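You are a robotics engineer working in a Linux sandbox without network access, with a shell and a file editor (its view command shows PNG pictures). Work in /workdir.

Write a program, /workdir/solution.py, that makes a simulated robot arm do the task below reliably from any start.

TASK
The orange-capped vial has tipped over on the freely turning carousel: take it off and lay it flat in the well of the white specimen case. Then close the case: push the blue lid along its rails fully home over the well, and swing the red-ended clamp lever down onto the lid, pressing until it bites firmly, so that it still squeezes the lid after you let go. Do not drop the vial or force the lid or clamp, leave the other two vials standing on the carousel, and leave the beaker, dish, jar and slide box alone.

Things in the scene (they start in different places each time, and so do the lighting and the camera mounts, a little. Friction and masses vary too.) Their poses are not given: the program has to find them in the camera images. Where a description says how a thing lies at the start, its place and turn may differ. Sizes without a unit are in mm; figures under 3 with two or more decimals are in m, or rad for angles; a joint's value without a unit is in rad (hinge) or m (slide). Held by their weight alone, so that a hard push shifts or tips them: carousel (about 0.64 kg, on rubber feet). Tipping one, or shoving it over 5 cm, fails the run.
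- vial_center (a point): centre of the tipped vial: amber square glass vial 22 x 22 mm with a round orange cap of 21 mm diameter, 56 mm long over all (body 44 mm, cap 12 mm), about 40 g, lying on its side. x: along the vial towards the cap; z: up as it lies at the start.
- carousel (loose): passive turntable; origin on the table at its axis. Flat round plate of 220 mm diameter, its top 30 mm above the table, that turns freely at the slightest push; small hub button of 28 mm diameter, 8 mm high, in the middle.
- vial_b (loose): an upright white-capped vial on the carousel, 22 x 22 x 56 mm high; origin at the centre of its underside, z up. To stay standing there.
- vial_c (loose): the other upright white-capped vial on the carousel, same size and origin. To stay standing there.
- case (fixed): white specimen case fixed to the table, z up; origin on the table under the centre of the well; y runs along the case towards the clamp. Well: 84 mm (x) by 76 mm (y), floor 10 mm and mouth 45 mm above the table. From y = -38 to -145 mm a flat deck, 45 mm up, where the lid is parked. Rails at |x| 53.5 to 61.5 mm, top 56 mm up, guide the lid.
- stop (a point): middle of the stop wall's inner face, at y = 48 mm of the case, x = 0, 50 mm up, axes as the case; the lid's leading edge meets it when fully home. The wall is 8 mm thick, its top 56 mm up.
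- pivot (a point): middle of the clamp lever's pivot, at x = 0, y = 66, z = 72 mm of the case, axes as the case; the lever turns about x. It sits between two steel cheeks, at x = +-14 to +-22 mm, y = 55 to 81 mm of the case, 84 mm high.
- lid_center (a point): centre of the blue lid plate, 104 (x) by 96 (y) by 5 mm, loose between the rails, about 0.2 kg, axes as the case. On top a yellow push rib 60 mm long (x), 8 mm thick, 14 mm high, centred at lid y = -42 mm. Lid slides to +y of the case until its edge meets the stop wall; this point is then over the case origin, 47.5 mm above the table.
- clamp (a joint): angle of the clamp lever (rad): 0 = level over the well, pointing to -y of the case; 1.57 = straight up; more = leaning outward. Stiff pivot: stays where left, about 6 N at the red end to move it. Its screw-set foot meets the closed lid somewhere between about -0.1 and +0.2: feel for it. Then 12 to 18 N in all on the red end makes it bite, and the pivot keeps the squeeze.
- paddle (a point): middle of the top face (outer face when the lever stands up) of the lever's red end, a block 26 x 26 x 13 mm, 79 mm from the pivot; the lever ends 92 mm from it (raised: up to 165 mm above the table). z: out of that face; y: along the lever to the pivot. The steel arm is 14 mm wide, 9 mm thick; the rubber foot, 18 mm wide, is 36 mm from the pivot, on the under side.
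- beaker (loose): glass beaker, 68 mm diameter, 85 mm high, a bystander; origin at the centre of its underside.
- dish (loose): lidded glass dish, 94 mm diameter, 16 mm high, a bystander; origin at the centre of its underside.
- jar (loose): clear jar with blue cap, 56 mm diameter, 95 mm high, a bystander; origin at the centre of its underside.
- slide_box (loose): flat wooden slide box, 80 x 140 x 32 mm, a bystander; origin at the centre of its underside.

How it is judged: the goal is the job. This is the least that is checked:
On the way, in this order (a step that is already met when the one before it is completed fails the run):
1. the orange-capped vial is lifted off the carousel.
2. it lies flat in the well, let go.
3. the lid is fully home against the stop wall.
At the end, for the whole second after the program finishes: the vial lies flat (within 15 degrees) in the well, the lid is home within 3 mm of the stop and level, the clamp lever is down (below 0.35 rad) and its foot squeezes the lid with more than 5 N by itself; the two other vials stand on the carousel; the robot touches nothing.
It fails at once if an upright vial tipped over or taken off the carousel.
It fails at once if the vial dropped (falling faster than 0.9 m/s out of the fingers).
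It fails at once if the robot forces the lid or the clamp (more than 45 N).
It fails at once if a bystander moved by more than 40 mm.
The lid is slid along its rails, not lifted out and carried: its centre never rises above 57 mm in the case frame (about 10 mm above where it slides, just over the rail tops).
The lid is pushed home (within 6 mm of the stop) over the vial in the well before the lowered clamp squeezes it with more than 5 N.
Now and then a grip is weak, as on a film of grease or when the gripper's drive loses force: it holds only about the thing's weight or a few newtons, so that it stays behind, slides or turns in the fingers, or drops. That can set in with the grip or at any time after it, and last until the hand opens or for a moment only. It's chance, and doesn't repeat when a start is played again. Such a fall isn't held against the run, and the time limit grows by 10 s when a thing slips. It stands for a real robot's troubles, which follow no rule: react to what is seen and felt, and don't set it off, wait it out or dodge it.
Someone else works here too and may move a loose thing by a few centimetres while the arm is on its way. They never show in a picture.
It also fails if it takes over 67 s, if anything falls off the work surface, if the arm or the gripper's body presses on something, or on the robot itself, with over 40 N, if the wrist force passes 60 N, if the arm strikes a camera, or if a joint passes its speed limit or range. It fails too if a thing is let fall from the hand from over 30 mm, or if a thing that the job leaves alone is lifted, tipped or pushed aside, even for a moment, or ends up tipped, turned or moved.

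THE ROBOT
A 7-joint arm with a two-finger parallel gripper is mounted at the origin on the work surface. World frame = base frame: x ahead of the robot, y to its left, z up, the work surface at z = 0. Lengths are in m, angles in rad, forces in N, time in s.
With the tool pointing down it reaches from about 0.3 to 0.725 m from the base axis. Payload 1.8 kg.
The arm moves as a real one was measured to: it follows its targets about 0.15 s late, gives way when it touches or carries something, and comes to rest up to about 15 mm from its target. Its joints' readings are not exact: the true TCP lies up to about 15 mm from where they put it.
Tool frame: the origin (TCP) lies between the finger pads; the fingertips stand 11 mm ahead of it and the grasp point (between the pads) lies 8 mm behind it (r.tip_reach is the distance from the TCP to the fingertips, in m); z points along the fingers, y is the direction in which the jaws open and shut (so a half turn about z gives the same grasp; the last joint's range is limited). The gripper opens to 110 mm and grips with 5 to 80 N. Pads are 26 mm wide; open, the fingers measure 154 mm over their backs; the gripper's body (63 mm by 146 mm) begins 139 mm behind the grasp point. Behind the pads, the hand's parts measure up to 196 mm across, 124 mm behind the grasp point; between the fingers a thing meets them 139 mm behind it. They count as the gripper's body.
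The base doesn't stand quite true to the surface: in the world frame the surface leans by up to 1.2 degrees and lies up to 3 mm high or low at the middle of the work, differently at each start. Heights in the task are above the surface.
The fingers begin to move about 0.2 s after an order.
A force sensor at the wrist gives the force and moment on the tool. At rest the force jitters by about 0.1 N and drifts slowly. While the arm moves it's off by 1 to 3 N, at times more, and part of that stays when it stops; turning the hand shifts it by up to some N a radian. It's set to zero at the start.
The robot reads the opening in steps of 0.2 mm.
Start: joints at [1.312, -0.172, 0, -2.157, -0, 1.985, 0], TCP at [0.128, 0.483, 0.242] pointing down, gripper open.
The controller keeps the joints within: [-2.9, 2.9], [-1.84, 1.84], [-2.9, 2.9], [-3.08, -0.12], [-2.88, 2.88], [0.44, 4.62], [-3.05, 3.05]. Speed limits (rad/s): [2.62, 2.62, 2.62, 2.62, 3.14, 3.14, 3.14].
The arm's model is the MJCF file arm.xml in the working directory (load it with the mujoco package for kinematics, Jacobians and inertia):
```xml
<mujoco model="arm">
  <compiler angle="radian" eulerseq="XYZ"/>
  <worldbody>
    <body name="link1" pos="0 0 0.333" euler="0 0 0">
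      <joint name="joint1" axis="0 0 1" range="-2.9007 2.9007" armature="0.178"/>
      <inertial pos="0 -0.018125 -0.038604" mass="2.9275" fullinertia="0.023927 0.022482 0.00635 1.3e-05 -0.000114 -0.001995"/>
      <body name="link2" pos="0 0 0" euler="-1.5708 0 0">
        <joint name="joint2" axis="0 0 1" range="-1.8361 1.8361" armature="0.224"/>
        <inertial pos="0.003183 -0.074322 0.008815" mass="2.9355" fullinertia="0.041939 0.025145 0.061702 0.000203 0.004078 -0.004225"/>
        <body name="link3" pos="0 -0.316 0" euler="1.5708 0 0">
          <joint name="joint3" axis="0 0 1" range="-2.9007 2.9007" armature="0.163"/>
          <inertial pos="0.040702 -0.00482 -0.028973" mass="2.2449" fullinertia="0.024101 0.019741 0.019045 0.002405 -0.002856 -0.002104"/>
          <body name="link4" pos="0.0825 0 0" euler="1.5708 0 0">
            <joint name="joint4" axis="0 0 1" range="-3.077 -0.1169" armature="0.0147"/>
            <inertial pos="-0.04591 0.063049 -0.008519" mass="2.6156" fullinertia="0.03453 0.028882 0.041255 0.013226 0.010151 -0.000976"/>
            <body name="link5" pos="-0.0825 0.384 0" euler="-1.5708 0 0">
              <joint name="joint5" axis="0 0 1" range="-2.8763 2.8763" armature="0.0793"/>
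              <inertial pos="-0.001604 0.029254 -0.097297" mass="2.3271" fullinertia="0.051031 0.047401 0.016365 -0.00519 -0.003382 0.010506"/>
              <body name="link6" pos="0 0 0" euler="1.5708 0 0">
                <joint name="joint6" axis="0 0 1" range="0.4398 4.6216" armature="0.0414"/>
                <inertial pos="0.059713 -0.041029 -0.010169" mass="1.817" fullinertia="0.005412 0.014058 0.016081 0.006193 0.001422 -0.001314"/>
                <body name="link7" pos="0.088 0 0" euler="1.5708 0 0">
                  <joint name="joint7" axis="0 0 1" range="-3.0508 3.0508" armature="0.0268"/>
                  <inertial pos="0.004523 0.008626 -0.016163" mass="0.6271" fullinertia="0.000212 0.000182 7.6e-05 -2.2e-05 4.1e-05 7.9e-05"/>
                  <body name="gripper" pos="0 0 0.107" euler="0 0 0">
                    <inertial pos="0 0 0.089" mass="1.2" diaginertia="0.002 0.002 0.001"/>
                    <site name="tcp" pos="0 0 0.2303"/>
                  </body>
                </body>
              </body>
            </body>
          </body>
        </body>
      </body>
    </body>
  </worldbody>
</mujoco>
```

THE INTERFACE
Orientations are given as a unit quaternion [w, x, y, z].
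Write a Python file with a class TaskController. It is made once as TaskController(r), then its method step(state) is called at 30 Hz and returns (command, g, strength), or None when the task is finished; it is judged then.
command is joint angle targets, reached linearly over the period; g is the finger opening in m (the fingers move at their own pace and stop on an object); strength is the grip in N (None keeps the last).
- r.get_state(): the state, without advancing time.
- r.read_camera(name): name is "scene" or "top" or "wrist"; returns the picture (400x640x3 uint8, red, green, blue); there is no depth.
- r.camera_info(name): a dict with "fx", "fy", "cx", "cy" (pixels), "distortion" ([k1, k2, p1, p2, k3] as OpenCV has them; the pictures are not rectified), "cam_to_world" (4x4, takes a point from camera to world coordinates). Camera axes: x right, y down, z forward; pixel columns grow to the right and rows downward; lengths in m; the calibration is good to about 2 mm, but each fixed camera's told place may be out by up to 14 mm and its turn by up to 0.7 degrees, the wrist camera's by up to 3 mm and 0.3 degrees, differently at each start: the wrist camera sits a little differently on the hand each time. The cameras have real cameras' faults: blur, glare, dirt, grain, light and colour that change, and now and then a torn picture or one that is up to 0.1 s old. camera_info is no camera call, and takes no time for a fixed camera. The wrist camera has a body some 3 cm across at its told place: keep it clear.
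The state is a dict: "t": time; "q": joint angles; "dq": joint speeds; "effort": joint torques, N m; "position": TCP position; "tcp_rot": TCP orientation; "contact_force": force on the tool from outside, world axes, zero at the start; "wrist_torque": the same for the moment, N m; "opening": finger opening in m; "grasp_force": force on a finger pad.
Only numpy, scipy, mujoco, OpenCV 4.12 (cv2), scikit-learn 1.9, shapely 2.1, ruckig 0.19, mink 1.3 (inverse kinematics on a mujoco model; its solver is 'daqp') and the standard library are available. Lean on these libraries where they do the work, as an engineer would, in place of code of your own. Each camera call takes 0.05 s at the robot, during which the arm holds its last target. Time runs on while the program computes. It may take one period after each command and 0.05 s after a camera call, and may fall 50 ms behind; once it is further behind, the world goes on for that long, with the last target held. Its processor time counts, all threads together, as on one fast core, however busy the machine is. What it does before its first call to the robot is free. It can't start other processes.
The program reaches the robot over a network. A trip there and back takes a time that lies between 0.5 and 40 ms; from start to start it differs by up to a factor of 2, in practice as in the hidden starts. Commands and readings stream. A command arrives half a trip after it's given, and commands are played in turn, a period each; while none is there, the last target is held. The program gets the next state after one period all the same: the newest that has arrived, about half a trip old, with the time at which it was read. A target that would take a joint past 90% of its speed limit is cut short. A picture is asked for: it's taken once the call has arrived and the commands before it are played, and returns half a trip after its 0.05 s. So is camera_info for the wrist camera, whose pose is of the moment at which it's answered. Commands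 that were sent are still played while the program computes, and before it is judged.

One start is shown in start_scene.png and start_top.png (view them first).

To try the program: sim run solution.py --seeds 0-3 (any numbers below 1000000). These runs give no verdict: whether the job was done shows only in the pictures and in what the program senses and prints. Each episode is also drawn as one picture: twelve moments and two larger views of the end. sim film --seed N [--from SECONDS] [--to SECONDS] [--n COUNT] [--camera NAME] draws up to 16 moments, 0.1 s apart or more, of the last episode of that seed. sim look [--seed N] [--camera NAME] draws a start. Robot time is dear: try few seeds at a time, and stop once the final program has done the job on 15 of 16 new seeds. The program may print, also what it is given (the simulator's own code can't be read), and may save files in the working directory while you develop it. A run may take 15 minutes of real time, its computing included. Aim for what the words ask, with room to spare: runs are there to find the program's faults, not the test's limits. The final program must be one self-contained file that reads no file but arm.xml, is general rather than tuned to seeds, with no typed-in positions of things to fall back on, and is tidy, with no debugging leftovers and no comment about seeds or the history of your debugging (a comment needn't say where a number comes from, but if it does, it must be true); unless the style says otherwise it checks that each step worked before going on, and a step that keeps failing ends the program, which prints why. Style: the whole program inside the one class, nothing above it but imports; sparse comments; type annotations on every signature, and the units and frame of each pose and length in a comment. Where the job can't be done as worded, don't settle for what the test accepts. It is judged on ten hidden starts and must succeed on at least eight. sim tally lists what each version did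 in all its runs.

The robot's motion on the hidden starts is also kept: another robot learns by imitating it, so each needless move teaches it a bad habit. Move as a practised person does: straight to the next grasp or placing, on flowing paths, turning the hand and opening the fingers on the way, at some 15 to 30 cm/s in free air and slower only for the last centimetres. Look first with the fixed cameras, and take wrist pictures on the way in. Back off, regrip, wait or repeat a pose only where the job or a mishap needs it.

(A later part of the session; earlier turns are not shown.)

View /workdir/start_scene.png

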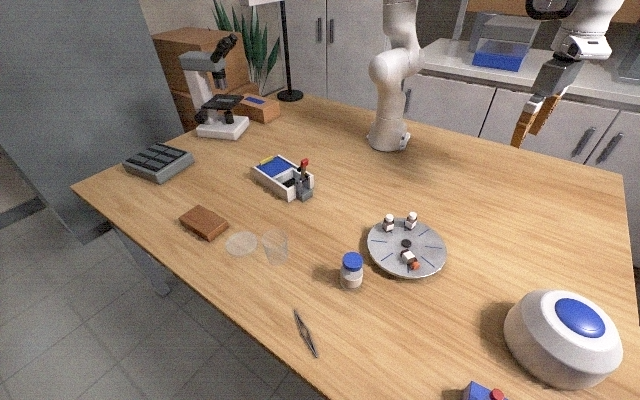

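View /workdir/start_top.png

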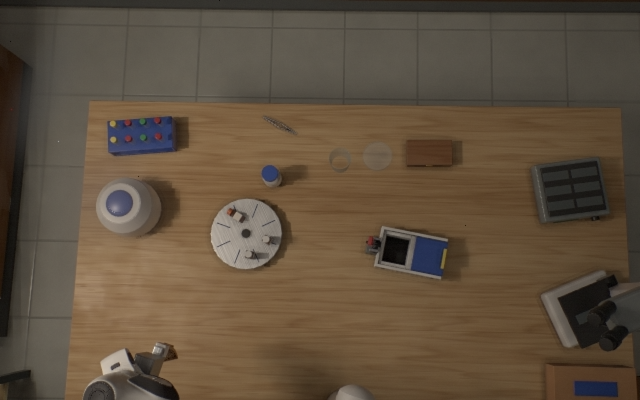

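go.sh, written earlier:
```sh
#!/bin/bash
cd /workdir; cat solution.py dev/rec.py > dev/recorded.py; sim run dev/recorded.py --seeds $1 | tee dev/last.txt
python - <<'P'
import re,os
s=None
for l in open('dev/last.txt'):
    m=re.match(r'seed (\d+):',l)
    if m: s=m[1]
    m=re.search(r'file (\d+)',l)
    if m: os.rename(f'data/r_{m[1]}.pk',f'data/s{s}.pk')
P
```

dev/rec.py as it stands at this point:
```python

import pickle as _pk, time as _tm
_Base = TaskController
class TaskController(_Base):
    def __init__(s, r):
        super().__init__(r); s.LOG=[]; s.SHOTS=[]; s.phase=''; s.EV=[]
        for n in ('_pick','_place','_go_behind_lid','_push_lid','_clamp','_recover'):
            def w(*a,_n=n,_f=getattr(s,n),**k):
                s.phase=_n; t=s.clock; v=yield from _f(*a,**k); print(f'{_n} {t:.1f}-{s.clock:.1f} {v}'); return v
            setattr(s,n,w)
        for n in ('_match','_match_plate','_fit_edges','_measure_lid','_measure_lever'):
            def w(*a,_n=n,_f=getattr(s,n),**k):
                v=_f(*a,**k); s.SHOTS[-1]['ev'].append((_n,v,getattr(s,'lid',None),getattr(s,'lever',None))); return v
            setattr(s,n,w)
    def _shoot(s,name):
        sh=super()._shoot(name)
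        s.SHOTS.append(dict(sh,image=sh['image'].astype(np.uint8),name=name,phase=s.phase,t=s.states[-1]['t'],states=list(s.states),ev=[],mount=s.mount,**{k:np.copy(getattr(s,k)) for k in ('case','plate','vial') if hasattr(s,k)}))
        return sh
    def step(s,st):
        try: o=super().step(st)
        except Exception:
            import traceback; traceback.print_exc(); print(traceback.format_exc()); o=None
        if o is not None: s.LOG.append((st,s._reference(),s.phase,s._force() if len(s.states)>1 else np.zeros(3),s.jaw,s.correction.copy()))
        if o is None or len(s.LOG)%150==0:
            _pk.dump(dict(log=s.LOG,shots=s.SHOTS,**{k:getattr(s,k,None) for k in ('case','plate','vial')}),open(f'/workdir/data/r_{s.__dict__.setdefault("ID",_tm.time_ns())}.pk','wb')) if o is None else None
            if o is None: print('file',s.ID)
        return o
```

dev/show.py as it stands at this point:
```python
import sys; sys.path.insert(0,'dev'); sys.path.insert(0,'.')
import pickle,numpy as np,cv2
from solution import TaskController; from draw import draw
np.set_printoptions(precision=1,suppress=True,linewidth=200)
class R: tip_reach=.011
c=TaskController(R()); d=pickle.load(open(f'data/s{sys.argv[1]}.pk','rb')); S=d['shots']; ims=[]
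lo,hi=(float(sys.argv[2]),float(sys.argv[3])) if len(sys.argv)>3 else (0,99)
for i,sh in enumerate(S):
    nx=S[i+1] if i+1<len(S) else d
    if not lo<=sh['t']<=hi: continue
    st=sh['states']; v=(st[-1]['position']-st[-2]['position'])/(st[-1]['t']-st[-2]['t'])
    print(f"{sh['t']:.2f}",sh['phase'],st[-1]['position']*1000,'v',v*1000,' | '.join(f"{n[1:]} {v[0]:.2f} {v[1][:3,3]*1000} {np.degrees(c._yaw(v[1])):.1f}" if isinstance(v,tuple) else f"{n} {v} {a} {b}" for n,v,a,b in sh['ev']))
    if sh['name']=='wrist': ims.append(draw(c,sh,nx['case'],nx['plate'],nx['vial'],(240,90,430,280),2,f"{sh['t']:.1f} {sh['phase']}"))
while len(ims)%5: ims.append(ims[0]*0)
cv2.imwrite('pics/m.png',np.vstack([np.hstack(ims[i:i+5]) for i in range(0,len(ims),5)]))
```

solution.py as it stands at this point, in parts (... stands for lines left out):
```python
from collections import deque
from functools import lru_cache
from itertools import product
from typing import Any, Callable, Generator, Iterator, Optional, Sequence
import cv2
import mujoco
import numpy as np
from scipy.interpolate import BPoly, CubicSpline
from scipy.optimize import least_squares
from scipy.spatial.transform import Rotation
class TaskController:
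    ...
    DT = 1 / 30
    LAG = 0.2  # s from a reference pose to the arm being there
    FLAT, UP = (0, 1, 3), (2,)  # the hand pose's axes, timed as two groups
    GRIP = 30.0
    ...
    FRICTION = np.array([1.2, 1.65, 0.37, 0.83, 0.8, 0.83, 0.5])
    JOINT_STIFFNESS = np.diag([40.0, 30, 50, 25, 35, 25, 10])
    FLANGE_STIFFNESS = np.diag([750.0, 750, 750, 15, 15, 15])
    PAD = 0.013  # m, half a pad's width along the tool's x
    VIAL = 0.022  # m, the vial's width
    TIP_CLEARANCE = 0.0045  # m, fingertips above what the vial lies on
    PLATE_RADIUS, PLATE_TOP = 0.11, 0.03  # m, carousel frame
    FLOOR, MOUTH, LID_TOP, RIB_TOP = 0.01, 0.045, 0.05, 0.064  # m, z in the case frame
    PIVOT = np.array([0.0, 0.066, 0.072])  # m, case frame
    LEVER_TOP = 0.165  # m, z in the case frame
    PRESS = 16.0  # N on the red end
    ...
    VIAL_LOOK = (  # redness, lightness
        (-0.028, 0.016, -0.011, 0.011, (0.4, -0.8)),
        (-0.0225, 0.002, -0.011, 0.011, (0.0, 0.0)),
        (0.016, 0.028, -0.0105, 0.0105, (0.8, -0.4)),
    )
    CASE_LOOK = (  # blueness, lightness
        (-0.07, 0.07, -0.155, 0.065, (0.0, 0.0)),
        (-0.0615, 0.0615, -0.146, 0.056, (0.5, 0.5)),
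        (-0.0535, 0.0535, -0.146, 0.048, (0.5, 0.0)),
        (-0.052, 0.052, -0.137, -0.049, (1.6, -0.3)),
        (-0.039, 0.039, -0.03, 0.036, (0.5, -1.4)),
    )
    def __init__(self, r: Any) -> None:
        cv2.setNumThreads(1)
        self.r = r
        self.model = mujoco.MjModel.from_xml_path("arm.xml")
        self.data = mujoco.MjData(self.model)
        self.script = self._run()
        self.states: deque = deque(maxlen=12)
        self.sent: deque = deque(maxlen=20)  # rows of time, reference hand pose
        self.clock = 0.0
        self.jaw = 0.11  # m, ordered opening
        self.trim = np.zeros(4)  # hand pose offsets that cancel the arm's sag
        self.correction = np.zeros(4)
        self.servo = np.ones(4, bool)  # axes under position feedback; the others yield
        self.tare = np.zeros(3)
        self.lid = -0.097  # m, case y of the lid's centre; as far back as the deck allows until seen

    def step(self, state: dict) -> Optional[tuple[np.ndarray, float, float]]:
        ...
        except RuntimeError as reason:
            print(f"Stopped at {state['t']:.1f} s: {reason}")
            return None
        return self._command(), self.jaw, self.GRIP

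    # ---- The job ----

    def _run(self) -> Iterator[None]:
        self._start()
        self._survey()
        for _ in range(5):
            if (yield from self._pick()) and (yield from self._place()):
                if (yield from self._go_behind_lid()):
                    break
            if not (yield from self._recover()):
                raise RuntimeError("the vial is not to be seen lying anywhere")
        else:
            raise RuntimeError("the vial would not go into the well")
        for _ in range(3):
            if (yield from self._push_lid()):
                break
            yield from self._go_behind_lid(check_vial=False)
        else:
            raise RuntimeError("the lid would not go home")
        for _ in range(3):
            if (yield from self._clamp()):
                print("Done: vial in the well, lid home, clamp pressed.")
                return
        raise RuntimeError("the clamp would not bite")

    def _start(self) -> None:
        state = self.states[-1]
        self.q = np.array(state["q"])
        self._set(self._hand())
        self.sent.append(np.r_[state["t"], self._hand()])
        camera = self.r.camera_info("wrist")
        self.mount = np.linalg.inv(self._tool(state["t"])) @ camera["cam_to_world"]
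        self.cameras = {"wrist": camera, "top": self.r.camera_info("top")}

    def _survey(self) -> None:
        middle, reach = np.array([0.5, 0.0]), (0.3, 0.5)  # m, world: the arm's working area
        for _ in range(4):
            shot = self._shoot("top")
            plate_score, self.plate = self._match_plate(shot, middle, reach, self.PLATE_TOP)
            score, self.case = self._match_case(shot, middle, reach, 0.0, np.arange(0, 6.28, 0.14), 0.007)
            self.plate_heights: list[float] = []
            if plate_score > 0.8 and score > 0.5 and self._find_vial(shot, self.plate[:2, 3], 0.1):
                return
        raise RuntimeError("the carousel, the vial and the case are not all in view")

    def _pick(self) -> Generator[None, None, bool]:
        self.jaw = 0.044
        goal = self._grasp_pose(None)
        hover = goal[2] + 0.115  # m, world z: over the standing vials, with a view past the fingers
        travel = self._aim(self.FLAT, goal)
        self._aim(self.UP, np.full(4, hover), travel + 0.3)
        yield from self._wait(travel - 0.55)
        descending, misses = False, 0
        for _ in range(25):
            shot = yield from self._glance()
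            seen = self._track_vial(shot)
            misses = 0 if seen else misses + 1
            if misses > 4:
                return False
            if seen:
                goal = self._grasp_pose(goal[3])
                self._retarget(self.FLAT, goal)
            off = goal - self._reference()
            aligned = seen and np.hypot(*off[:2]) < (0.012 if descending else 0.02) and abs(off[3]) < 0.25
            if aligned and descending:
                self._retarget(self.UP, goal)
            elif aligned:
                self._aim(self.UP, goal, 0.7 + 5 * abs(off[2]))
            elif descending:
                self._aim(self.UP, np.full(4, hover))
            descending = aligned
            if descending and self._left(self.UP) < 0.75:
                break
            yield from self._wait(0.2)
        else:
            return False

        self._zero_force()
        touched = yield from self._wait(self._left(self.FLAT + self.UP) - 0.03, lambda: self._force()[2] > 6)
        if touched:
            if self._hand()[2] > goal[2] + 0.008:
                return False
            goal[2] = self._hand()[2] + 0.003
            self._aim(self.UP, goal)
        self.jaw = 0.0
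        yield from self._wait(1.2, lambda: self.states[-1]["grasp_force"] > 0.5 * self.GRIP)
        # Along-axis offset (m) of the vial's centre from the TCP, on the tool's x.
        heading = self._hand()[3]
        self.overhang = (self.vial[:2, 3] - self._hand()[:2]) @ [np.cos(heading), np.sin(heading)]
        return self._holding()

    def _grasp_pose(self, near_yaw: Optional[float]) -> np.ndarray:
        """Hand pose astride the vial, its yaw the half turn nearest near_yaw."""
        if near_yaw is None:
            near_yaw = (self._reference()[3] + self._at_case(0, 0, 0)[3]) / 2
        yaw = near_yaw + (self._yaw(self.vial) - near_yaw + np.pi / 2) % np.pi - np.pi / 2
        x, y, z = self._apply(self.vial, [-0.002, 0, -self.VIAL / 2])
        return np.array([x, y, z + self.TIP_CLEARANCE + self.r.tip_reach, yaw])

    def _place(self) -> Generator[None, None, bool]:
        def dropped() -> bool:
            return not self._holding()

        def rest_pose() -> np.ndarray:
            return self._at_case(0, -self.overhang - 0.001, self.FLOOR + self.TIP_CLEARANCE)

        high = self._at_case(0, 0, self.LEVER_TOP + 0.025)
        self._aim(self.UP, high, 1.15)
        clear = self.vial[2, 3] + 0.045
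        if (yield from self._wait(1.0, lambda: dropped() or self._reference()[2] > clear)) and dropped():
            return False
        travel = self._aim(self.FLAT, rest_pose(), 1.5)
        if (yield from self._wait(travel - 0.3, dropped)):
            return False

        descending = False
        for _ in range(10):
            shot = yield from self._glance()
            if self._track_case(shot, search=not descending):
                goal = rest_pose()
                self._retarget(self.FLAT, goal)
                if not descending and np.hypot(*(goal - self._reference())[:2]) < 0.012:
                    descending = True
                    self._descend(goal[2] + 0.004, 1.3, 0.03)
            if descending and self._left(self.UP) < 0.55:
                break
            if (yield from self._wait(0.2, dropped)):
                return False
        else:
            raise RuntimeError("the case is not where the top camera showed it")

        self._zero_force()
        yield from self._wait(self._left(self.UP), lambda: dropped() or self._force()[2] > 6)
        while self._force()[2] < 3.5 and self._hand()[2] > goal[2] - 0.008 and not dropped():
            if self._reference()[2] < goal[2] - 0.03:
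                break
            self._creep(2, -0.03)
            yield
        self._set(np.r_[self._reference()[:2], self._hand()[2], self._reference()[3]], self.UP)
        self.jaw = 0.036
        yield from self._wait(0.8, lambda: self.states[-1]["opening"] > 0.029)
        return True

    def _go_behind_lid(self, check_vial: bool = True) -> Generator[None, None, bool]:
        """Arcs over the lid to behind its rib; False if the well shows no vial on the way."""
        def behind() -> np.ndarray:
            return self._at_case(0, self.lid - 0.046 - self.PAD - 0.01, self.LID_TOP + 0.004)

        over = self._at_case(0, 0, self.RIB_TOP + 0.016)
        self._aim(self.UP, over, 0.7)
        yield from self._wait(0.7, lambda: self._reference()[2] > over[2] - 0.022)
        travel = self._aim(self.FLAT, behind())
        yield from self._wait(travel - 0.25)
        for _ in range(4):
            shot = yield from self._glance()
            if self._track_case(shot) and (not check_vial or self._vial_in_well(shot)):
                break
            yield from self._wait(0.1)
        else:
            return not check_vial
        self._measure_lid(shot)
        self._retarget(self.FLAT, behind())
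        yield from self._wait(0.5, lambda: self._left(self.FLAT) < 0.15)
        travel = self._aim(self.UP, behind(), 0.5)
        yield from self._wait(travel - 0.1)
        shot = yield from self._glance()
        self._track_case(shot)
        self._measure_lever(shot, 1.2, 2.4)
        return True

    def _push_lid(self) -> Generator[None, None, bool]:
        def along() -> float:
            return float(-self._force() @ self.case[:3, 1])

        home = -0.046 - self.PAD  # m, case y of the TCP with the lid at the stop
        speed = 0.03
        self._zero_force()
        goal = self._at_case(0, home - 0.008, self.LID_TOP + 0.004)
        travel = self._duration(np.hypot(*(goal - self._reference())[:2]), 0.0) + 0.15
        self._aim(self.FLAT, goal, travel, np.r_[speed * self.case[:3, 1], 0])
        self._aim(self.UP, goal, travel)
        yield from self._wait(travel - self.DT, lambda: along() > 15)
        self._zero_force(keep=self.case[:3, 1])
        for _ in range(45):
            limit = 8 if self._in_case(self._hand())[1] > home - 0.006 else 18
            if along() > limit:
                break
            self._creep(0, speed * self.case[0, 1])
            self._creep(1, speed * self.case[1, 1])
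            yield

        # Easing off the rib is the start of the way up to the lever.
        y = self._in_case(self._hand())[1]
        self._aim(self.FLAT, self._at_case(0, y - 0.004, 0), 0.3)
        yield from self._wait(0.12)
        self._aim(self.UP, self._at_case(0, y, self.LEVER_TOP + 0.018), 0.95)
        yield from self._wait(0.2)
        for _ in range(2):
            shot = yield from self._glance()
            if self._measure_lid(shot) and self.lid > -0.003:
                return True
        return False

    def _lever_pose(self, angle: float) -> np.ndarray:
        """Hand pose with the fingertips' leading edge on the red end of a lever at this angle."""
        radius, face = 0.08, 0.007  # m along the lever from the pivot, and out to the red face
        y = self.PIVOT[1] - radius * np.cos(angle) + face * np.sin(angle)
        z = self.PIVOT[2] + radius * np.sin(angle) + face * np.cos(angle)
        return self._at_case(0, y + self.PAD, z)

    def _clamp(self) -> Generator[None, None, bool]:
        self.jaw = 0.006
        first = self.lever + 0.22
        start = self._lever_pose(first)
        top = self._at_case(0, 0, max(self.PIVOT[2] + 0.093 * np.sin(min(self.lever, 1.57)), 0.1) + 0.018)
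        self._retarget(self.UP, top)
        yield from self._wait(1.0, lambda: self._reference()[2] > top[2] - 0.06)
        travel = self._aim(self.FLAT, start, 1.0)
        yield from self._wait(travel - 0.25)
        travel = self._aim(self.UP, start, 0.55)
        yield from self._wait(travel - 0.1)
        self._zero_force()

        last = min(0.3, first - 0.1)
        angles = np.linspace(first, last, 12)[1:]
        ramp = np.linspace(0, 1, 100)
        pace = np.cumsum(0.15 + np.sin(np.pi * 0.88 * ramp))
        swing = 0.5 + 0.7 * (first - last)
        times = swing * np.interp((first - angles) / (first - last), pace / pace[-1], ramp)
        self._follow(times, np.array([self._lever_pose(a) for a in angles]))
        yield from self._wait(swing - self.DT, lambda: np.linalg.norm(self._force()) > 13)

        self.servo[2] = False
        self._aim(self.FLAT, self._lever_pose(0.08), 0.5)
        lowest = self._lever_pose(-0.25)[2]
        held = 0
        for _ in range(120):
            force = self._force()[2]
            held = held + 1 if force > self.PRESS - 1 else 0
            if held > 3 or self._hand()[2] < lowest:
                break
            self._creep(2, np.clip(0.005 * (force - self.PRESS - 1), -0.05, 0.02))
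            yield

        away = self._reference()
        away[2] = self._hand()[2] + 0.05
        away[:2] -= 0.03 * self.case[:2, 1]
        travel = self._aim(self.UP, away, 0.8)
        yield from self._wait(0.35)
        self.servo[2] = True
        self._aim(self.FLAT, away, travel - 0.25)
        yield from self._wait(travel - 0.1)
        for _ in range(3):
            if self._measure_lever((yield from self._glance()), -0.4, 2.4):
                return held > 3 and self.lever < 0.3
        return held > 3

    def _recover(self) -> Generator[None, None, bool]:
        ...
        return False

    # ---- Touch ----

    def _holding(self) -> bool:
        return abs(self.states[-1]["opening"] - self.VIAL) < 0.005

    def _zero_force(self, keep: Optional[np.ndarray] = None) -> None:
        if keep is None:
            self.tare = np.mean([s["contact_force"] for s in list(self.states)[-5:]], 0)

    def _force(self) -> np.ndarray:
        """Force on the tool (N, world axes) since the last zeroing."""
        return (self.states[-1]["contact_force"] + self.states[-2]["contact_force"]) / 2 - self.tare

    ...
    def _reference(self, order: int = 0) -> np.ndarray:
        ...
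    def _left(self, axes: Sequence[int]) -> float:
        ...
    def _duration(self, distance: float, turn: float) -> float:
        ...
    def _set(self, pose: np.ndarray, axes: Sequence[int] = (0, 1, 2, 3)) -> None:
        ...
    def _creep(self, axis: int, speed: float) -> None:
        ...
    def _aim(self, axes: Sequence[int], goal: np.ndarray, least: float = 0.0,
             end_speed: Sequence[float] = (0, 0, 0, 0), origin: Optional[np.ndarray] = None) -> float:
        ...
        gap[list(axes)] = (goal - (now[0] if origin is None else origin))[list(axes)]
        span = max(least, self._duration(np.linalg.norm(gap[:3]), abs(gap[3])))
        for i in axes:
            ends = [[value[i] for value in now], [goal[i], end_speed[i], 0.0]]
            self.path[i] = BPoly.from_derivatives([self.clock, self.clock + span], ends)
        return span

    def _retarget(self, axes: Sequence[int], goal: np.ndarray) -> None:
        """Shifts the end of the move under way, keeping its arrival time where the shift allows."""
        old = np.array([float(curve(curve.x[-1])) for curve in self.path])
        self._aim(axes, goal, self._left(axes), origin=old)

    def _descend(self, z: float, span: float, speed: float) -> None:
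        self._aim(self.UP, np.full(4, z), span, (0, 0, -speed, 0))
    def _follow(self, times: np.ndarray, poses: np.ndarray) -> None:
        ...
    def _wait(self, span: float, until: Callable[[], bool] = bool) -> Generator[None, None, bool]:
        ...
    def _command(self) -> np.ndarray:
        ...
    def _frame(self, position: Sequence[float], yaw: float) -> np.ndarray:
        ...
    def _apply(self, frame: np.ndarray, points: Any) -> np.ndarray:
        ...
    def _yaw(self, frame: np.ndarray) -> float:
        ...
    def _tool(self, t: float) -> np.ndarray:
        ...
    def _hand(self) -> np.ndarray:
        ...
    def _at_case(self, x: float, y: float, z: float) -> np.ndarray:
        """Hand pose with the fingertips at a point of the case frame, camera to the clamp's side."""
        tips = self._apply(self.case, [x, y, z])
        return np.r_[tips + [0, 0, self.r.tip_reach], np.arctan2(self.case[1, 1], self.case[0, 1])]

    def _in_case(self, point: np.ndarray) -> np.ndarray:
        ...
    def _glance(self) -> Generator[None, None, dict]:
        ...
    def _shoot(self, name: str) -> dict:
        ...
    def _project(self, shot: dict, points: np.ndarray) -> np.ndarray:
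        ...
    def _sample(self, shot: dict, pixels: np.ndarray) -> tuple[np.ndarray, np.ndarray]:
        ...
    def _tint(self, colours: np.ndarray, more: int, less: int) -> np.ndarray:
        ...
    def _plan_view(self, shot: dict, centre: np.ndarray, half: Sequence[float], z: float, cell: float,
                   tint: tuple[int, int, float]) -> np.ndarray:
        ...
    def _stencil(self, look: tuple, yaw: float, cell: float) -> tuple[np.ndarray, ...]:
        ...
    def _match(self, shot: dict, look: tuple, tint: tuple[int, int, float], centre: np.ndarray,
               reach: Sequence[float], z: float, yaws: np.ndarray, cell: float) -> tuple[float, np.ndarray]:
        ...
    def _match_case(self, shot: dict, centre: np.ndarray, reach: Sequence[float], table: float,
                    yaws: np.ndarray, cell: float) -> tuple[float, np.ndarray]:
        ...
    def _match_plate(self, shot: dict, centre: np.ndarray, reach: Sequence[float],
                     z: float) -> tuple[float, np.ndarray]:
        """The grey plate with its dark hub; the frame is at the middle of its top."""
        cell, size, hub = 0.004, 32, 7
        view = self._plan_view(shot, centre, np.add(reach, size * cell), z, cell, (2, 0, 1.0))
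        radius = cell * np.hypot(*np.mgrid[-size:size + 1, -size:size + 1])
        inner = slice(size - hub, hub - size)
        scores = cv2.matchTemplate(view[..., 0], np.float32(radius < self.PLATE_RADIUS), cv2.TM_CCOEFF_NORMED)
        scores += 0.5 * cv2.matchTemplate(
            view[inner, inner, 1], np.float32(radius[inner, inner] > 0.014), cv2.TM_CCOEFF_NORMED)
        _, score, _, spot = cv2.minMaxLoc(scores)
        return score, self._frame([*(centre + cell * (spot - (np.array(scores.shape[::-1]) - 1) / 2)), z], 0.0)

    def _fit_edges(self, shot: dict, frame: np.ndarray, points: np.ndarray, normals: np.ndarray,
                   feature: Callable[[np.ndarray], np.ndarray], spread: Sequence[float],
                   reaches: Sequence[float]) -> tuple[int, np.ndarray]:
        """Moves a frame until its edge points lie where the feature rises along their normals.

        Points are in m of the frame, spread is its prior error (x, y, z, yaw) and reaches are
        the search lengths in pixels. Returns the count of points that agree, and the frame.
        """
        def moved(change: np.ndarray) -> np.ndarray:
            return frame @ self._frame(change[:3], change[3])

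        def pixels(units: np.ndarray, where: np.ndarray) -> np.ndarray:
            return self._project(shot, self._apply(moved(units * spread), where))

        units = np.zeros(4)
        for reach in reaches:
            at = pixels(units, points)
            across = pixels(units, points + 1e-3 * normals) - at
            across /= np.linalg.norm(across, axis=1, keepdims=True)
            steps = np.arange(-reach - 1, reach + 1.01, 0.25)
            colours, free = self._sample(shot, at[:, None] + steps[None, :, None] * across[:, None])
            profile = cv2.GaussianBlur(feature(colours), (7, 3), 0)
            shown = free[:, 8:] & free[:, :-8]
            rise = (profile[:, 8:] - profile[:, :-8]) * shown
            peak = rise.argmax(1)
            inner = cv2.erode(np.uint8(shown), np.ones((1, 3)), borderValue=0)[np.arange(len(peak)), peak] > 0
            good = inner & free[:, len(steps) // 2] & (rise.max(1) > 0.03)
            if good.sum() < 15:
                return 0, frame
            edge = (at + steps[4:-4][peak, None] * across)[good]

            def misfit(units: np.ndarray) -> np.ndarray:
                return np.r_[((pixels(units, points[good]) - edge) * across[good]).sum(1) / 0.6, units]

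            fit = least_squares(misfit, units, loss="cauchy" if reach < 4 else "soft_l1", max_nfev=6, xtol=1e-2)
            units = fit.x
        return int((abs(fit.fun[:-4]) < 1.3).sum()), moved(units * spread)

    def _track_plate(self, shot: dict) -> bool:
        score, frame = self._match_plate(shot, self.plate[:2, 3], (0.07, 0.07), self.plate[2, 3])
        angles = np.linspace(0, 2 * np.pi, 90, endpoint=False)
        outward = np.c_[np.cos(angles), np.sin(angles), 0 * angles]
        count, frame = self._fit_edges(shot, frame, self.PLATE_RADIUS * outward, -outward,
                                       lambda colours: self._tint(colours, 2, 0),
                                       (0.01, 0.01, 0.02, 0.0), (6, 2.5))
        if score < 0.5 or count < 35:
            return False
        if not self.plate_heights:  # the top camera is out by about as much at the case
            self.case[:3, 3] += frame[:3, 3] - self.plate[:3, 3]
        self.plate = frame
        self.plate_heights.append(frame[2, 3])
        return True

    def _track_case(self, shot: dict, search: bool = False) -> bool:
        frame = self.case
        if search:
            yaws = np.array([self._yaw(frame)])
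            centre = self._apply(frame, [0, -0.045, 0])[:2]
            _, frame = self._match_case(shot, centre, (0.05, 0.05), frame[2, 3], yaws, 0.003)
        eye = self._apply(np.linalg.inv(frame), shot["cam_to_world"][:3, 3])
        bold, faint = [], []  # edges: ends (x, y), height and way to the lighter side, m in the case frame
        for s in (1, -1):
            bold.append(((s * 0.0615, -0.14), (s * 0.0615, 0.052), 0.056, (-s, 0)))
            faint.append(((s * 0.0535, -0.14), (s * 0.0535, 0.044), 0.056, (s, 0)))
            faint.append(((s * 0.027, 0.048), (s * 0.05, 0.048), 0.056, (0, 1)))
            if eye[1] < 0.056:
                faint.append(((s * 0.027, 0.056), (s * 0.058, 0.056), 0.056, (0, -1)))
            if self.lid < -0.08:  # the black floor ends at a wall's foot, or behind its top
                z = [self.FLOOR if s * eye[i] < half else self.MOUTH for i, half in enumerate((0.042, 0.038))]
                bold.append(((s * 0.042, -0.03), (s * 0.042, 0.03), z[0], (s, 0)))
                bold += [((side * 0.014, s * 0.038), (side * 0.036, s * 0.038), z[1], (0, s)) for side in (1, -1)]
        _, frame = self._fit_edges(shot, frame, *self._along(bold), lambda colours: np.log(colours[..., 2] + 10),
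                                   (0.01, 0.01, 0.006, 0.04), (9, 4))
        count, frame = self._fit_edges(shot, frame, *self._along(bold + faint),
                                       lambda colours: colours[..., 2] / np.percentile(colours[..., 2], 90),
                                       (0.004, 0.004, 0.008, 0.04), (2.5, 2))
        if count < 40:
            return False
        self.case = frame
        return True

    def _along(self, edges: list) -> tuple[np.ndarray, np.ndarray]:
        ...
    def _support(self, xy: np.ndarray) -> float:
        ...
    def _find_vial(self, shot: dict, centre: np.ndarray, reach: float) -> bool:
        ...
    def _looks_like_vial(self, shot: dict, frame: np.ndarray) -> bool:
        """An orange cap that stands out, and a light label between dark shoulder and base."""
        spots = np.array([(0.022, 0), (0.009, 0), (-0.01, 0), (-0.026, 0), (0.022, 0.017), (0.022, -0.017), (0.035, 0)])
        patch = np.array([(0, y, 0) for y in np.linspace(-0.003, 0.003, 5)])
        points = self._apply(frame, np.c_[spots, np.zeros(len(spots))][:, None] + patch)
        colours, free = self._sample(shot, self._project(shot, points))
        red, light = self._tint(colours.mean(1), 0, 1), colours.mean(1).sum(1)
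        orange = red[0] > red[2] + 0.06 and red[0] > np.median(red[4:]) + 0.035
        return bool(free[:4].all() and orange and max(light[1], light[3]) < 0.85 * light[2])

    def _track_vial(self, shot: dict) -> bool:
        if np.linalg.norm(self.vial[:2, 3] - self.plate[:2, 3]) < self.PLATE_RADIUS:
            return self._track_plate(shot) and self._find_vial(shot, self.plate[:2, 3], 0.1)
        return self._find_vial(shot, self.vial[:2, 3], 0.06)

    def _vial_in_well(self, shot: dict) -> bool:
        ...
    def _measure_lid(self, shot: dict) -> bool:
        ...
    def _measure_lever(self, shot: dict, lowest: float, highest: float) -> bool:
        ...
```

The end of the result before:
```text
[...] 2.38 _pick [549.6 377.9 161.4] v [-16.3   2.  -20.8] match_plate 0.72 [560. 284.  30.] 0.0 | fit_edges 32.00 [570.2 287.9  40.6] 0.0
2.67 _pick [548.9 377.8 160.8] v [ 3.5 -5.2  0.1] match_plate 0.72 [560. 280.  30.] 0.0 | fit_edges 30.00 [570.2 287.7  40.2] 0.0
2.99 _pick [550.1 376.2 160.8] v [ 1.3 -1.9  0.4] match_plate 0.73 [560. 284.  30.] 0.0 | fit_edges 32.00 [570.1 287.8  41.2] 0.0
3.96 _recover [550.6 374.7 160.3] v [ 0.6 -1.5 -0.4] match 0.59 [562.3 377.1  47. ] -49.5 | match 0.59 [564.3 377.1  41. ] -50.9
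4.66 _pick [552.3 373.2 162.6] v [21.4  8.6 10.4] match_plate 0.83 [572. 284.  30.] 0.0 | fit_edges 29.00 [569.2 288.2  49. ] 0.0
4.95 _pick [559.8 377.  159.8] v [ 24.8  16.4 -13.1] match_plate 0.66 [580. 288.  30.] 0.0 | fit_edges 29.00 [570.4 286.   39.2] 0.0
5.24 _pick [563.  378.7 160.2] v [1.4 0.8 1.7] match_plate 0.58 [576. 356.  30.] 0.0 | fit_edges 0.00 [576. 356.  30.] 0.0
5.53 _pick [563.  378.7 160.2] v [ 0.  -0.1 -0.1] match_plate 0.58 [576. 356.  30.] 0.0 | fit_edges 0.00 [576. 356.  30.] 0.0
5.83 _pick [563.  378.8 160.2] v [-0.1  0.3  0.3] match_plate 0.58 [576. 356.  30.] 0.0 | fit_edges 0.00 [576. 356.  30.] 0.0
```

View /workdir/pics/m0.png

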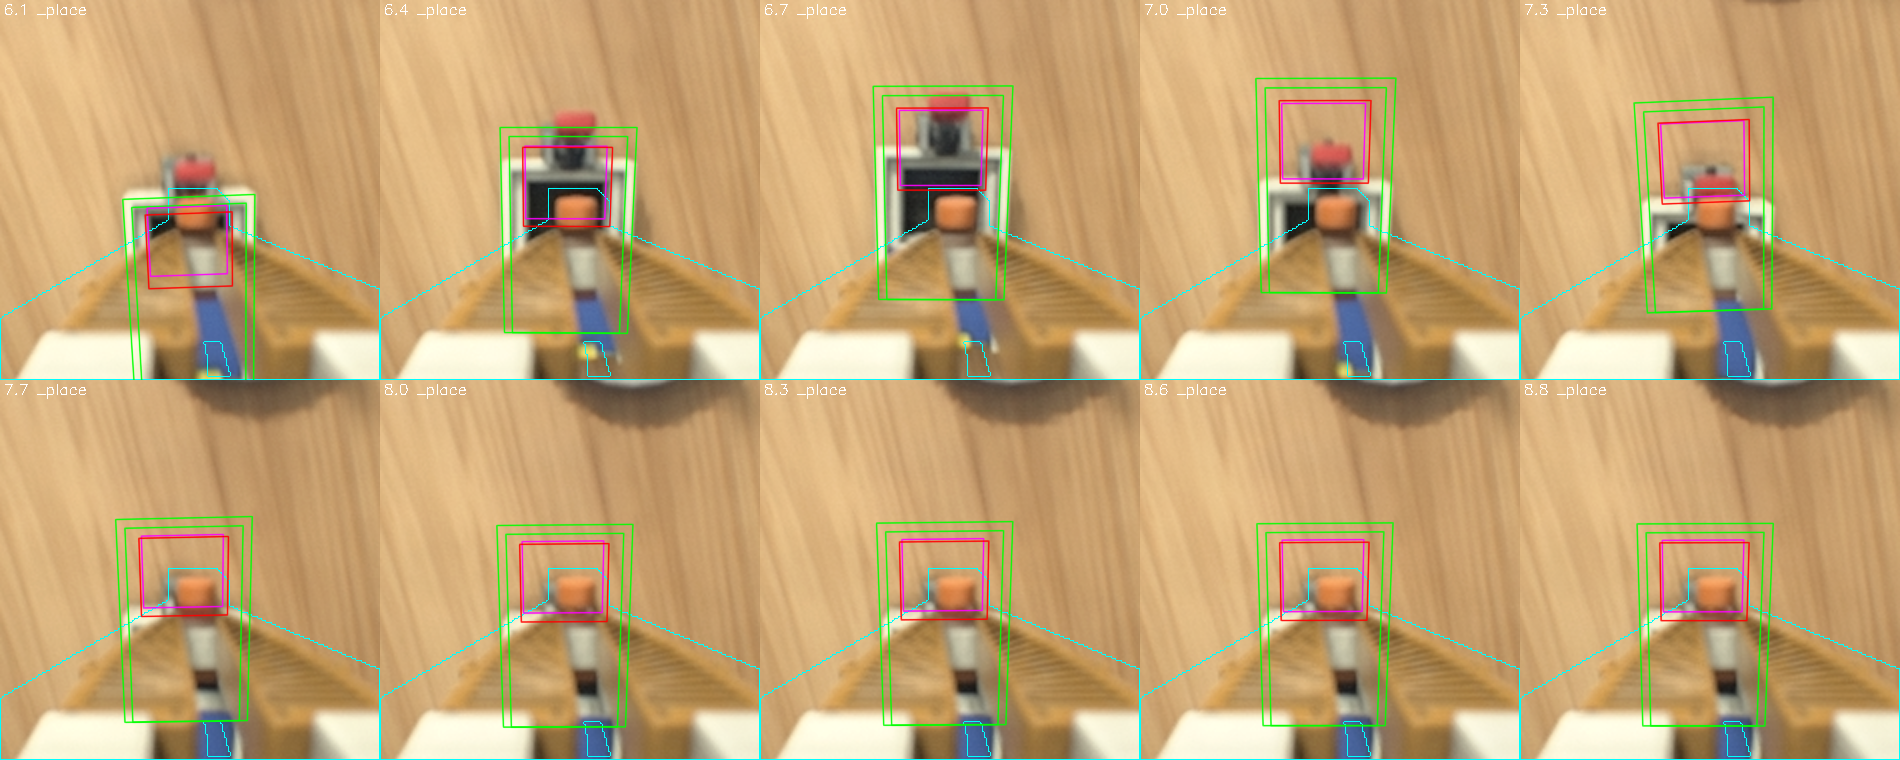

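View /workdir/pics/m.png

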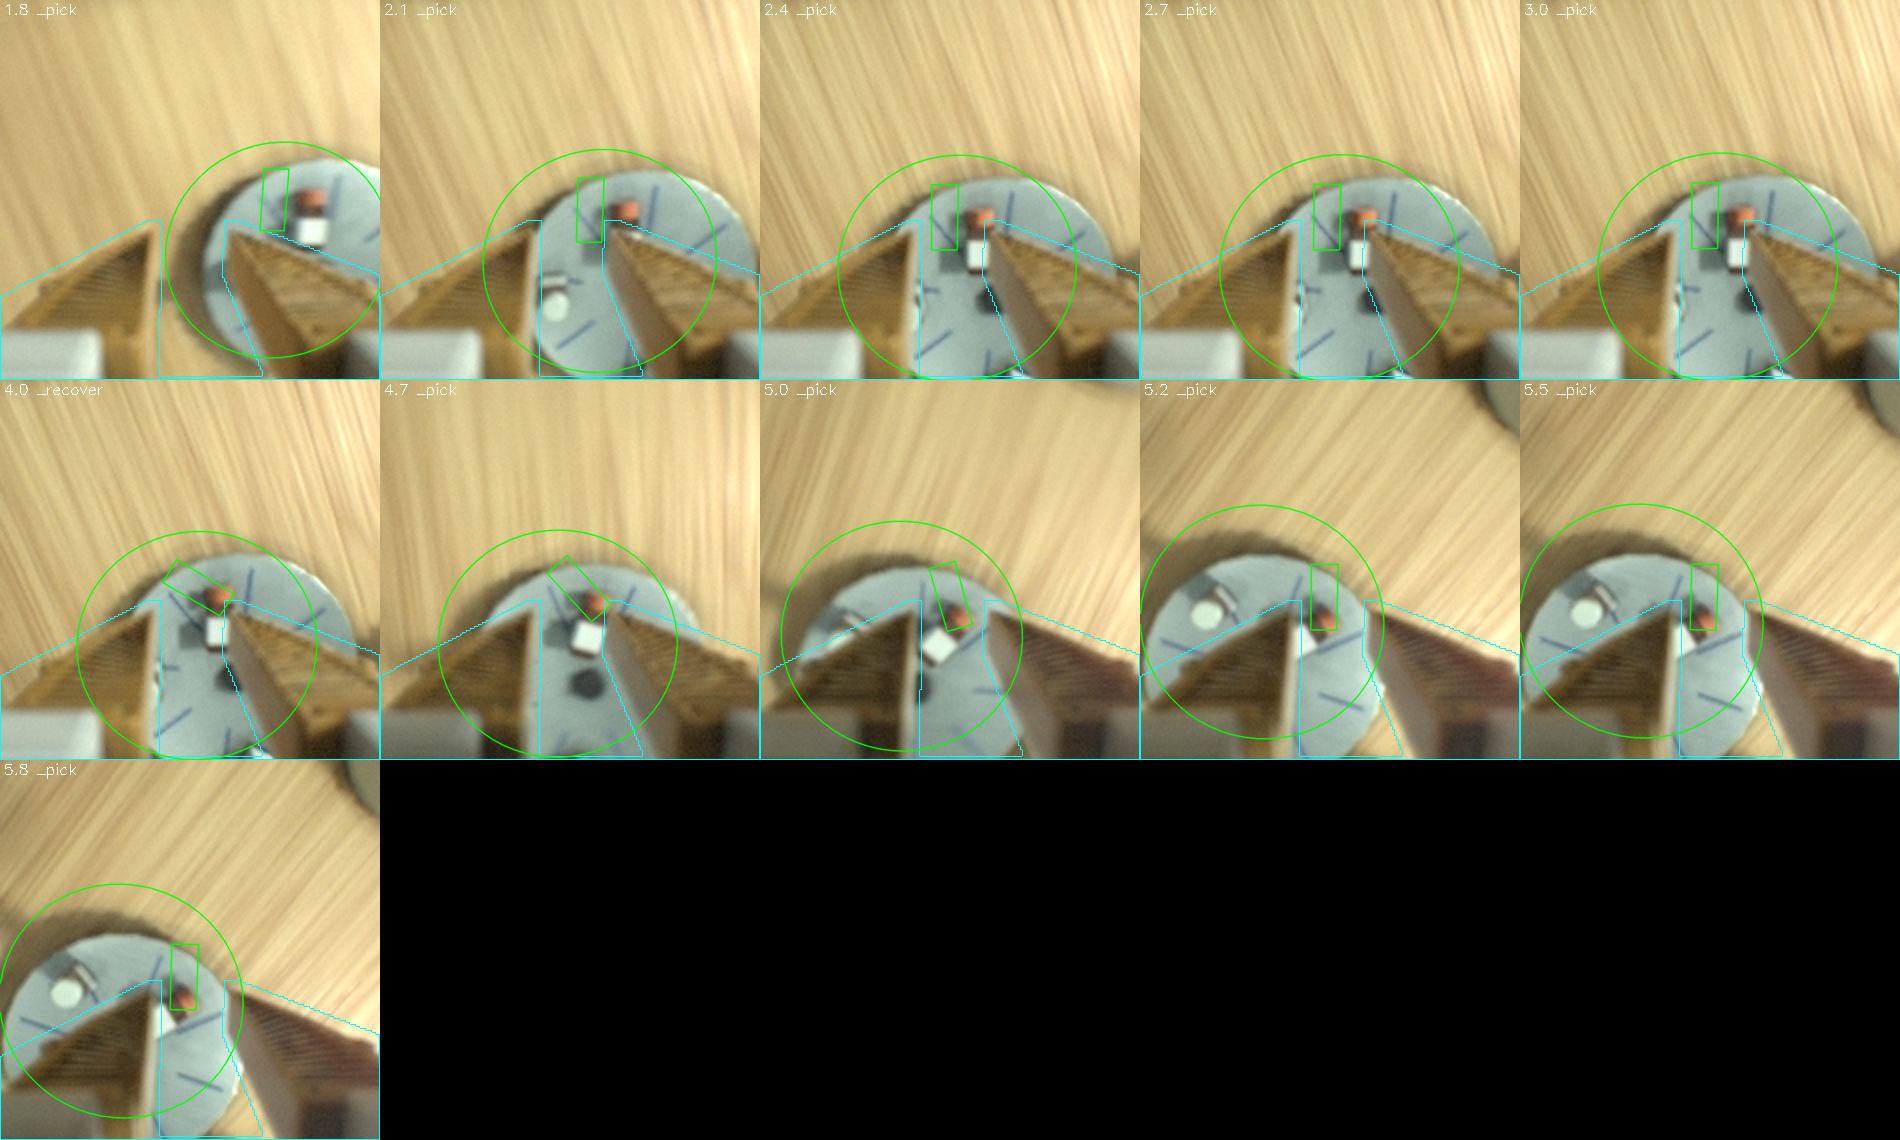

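```bash
cd /workdir; python - <<'E'
s=open('solution.py').read()
def sub(a,b,new):
    global s
    i=s.index(a); j=s.index(b,i); s=s[:i]+new+s[j:]
sub("    def _run(self)","    def _start(self)",'''    def _run(self) -> Iterator[None]:
        self._start()
        self._survey()
        for _ in range(5):
            if (yield from self._pick()) and (yield from self._place()):
                break
            if not (yield from self._recover()):
                raise RuntimeError("the vial is not to be seen lying anywhere")
        else:
            raise RuntimeError("the vial would not go into the well")
        for _ in range(3):
            yield from self._push_lid()
            if (yield from self._go_behind_lever()):
                break
        else:
            raise RuntimeError("the lid would not go home")
        for attempt in range(3):
            if attempt:
                yield from self._go_behind_lever()
            if (yield from self._clamp()):
                print("Done: vial in the well, lid home, clamp pressed.")
                return
        raise RuntimeError("the clamp would not bite")

''')
s=s.replace("self.plate_heights: list[float] = []\n            if plate_score > 0.8","if plate_score > 0.5")
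s=s.replace("        self.tare = np.zeros(3)\n","        self.tare = np.zeros(3)\n        self.plate_heights: list[float] = []  # m, world z of the carousel's top in each wrist picture\n        self.lever: Optional[float] = None\n")
sub("    def _pick(self)","        self._zero_force()\n        touched",'''    def _pick(self) -> Generator[None, None, bool]:
        self.jaw = 0.11
        goal = self._grasp_pose(None)
        hover = goal + [-0.025 * np.cos(goal[3]), -0.025 * np.sin(goal[3]), 0.115, 0]  # vial ahead, in view
        travel = self._aim(self.FLAT, hover)
        self._aim(self.UP, hover, travel + 0.3)
        yield from self._wait(travel - 0.7)
        descending, misses = False, 0
        for _ in range(25):
            seen = self._track_vial((yield from self._glance()))
            misses = 0 if seen else misses + 1
            last, goal = goal, self._grasp_pose(goal[3])
            if descending and (misses > 1 or np.hypot(*(goal - last)[:2]) > 0.015):
                descending = False
                yield from self._wait(self._aim(self.UP, hover) - 0.2)
                self.jaw = 0.11
            if misses > 5:
                return False
            if not seen:
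                yield from self._wait(0 if descending else 0.15)
                continue
            self._retarget(self.FLAT, goal)
            if descending:
                self._retarget(self.UP, goal, self._left(self.FLAT) + 0.3)
                if self._reference()[2] < goal[2] + 0.06:
                    break
            elif self._left(self.FLAT) < 0.5:
                descending, self.jaw = True, 0.044
                self._aim(self.UP, goal, 1.3)
            yield from self._wait(0.2)
        else:
            return False

''')
s=s.replace('''            near_yaw = (self._reference()[3] + self._at_case(0, 0, 0)[3]) / 2
''','''            bearing = np.arctan2(self.vial[1, 3], self.vial[0, 3])
            halfway = (self._reference()[3] + self._at_case(0, 0, 0)[3]) / 2
            near_yaw = np.clip(halfway, bearing - 1.2, bearing + 1.2)
''')
s=s.replace("self._at_case(0, -self.overhang - 0.001,","self._at_case(0, self.overhang - 0.001,")
sub("        if (yield from self._wait(travel - 0.3, dropped)):","        self._zero_force()\n        yield from self._wait(self._left(self.UP)",'''        if (yield from self._wait(travel - 0.75, dropped)):
            return False

        found, descending = False, False
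        for _ in range(10):
            shot = yield from self._glance()
            if self._track_case(shot, search=not found):
                found = True
                self._measure_lid(shot)
                if self.lever is None:
                    self._measure_lever(shot, 1.2, 2.4)
                self._retarget(self.FLAT, rest_pose())
                if not descending and self._left(self.FLAT) < 0.35:
                    descending = True
                    self._descend(rest_pose()[2] + 0.004, 1.35, 0.03)
            if descending and self._left(self.UP) < 0.6:
                break
            if (yield from self._wait(0.25, dropped)):
                return False
        else:
            raise RuntimeError("the case is not where the top camera showed it")

        goal = rest_pose()
''')
sub("        return True\n\n    def _go_behind_lid","    def _lever_pose",'''
        over = self._at_case(0, 0, self.RIB_TOP + 0.016)
        self._aim(self.UP, over, 0.7)
        yield from self._wait(0.5)
        for _ in range(4):
            shot = yield from self._glance()
            self._track_case(shot)
            if self._vial_in_well(shot):
                self._measure_lid(shot)
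                return True
        return False

    def _push_lid(self) -> Iterator[None]:
        def resistance() -> float:
            return float(-self._force() @ self.case[:3, 1])

        height = self.LID_TOP + 0.004
        home = -0.046 - self.PAD  # m, case y of the TCP with the lid at the stop
        behind = self._at_case(0, self.lid + home - 0.012, height)
        self.jaw = 0.036
        travel = self._aim(self.FLAT, behind)
        yield from self._wait(travel - 0.2)
        travel = self._aim(self.UP, behind, 0.5)
        yield from self._wait(travel - 0.15)

        self._zero_force()
        speed = 0.03 * self.case[:3, 1]
        goal = self._at_case(0, home - 0.004, height)
        travel = self._aim(self.FLAT, goal, 0.5 + 5 * -self.lid, np.r_[speed, 0])
        self._aim(self.UP, goal, travel)
        yield from self._wait(travel - self.DT, lambda: resistance() > 15)
        for _ in range(45):
            if resistance() > (7 if self._in_case(self._hand())[1] > home - 0.008 else 18):
                break
            self._creep(0, speed[0])
            self._creep(1, speed[1])
            yield
        self._aim(self.FLAT, self._at_case(0, self._in_case(self._hand())[1] - 0.004, 0), 0.3)
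        yield from self._wait(0.1)

    def _go_behind_lever(self) -> Generator[None, None, bool]:
        """Arcs over the lever to its outer side; False if the lid shows a gap on the way."""
        def start() -> np.ndarray:
            return self._lever_pose((self.lever or 2.1) + 0.22)

        self.servo[:] = True
        top = self._at_case(0, 0, self.PIVOT[2] + 0.093 * np.sin(np.clip(self.lever or 1.57, 0.3, 1.57)) + 0.018)
        self._aim(self.UP, top)
        yield from self._wait(1.0, lambda: self._reference()[2] > top[2] - 0.075)
        self.jaw = 0.006
        travel = self._aim(self.FLAT, start(), 1.1)
        yield from self._wait(travel - 0.3)
        for _ in range(3):
            shot = yield from self._glance()
            if self._track_case(shot, open_well=False) and self._measure_lid(shot) and self.lid > -0.003:
                self._retarget(self.FLAT, start())
                travel = self._aim(self.UP, start(), 0.55)
                yield from self._wait(travel - 0.15)
                return True
        return False

''')
sub("    def _clamp(self)","        last = min(0.3",'''    def _clamp(self) -> Generator[None, None, bool]:
        self._zero_force()
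        first = (self.lever or 2.1) + 0.22
''')
s=s.replace("        away[:2] -= 0.03 * self.case[:2, 1]\n","        away[:2] += 0.02 * self.case[:2, 1]\n")
s=s.replace('''    def _zero_force(self, keep: Optional[np.ndarray] = None) -> None:
        if keep is None:
            self.tare =''','''    def _zero_force(self) -> None:
        self.tare =''')
s=s.replace('''goal: np.ndarray) -> None:
        """Shifts the end''','''goal: np.ndarray, least: float = 0.0) -> None:
        """Shifts the end''').replace("self._aim(axes, goal, self._left(axes), origin=old)","self._aim(axes, goal, max(least, self._left(axes)), origin=old)")
s=s.replace("camera to the clamp's side","camera to the deck's side").replace("np.arctan2(self.case[1, 1], self.case[0, 1])]","self._yaw(self.case) - np.pi / 2]")
sub("        cell, size, hub = 0.004","    def _fit_edges",'''        cell, size = 0.004, 33
        view = self._plan_view(shot, centre, np.add(reach, size * cell), z, cell, (2, 0, 1.0))
        shown = view.any(2)
        wood, grey = np.percentile(view[shown, 0], (20, 97))
        votes = np.float32(np.clip((view[..., 0] - (wood + grey) / 2) / (grey - wood + 1e-3) * 4, -1, 1) * shown)
        radius = cell * np.hypot(*np.mgrid[-size:size + 1, -size:size + 1])
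        ring = np.float32(np.where(radius < self.PLATE_RADIUS, 1, -1) * (radius < size * cell))
        scores = cv2.matchTemplate(votes, ring / abs(ring).sum(), cv2.TM_CCORR)
        _, score, _, spot = cv2.minMaxLoc(scores)
        return score, self._frame([*(centre + cell * (spot - (np.array(scores.shape[::-1]) - 1) / 2)), z], 0.0)

''')
s=s.replace('"""The grey plate with its dark hub; the frame is at the middle of its top."""','"""The grey disc on the wood, by vote of the pixels in view; the frame is on its top."""')
s=s.replace("if score < 0.5 or count < 35:","if score < 0.25 or count < 45:")
s=s.replace("search: bool = False) -> bool:","search: bool = False, open_well: bool = True) -> bool:").replace("            if self.lid < -0.08:  # the black","            bold.append(((s * 0.055, -0.145), (s * 0.06, -0.145), 0.056, (0, 1)))\n            if open_well:  # the black")
s=s.replace('''            return self._track_plate(shot) and self._find_vial(shot, self.plate[:2, 3], 0.1)
''','''            self._track_plate(shot)
            return bool(self.plate_heights) and self._find_vial(shot, self.plate[:2, 3], 0.1)
''')
s=s.replace("return bool(free[:4].all() and orange and","return bool(free[:4].all() and orange and red[1] > red[2] + 0.02 and").replace("(0.022, 0), (0.009, 0)","(0.022, 0), (0.01, 0)")
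open('solution.py','w').write(s)
E
sed -i "s/'_go_behind_lid'/'_go_behind_lever'/" dev/rec.py; sed -i 's/(240,90,430,280)/(240,70,430,270)/' dev/show.py
python dev/off1.py | sed 's/\[ *-\?0\. *-\?0\.\]//g' | cut -c1-60,150-260| head -16;  dev/go.sh 0-1
```

```text
   _match_plate 0.94 [0.548 0.316 0.03 ] 0.0  13ms;   _match;   _match 0.73 [0.551 0.376 0.047] 70.2  24ms;
   _match_plate 0.84 [0.612 0.192 0.03 ] 0.0  11ms;   _matchs;   _match 0.67 [0.561 0.16  0.047] 62.1  23ms;
   _match_plate 0.94 [0.48  0.204 0.03 ] 0.0  11ms;   _matchs;   _match 0.78 [0.407 0.206 0.047] 68.1  24ms;
   _match_plate 0.93 [0.592 0.156 0.03 ] 0.0  11ms;   _match3ms;   _match 0.79 [0.641 0.122 0.047] -144.1  24ms;
   _match_plate 0.93 [0.548 0.264 0.03 ] 0.0  11ms;   _match  _match 0.72 [0.563 0.209 0.047] 179.2  24ms;
   _match_plate 0.91 [0.448 0.264 0.03 ] 0.0  12ms;   _match;   _match 0.69 [0.519 0.296 0.047] 127.9  24ms;
   _match_plate 0.94 [0.44 0.16 0.03] 0.0  11ms;   _match 0.atch 0.65 [0.401 0.177 0.047] -26.7  24ms;
   _match_plate 0.94 [0.46  0.252 0.03 ] 0.0  11ms;   _matchs;   _match 0.73 [0.487 0.195 0.047] 144.1  24ms;
   _match_plate 0.95 [0.568 0.148 0.03 ] 0.0  10ms;   _match;   _match 0.73 [0.534 0.081 0.047] -8.6  24ms;
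   _match_plate 0.9 [0.4   0.324 0.03 ] 0.0  10ms;   _match   _match 0.63 [0.378 0.291 0.047] 58.0  24ms;
   _match_plate 0.92 [0.44  0.368 0.03 ] 0.0  10ms;   _match4ms;   _match 0.75 [0.478 0.32  0.047] -116.1  24ms;
   _match_plate 0.93 [0.504 0.236 0.03 ] 0.0  10ms;   _matchs;   _match 0.7 [0.543 0.251 0.047] -152.4  24ms;
   _match_plate 0.93 [0.516 0.316 0.03 ] 0.0  10ms;   _matchs;   _match 0.58 [0.493 0.355 0.047] -66.0  25ms;
   _match_plate 0.86 [0.58  0.164 0.03 ] 0.0  9ms;   _match s;   _match 0.76 [0.633 0.17  0.047] -118.9  24ms;
   _match_plate 0.94 [0.484 0.168 0.03 ] 0.0  10ms;   _matchs;   _match 0.79 [0.455 0.12  0.047] -97.9  25ms;
   _match_plate 0.93 [0.516 0.268 0.03 ] 0.0  10ms;   _match3ms;   _match 0.76 [0.485 0.294 0.047] -126.5  24ms;
seed 0: ran (31.36 s, 1.0 s of it while the program computed)
  peaks (forces smoothed over 0.04 s; joint_speed as a share of its limit): {'wrist_N': 9.58, 'joint_speed': 0.43}
  printed:
    _pick 0.1-4.1 True
    _place 4.1-4.6 False
    _recover 4.6-5.6 True
    _pick 5.6-7.6 True
    _place 7.6-13.8 True
    _push_lid 13.8-17.6 None
    _go_behind_lever 17.6-19.1 False
    _push_lid 19.1-23.0 None
    _go_behind_lever 23.0-24.6 False
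    _push_lid 24.6-28.5 None
    _go_behind_lever 28.5-30.0 False
    Stopped at 29.9 s: the lid would not go home
    file 1799222008872580837
seed 1: ran (19.93 s, 0.71 s of it while the program computed)
  peaks (forces smoothed over 0.04 s; joint_speed as a share of its limit): {'wrist_N': 17.47, 'joint_speed': 0.37}
  printed:
    _pick 0.1-4.0 True
    _place 4.0-9.5 True
    _push_lid 9.5-12.5 None
    _go_behind_lever 12.5-14.5 True
    _clamp 14.5-18.6 True
    Done: vial in the well, lid home, clamp pressed.
    file 1799221996610993887
seed 0 drawn, picture: /workdir/pics/film_24_0.png
seed 1 drawn, picture: /workdir/pics/film_24_1.png
2 run
```

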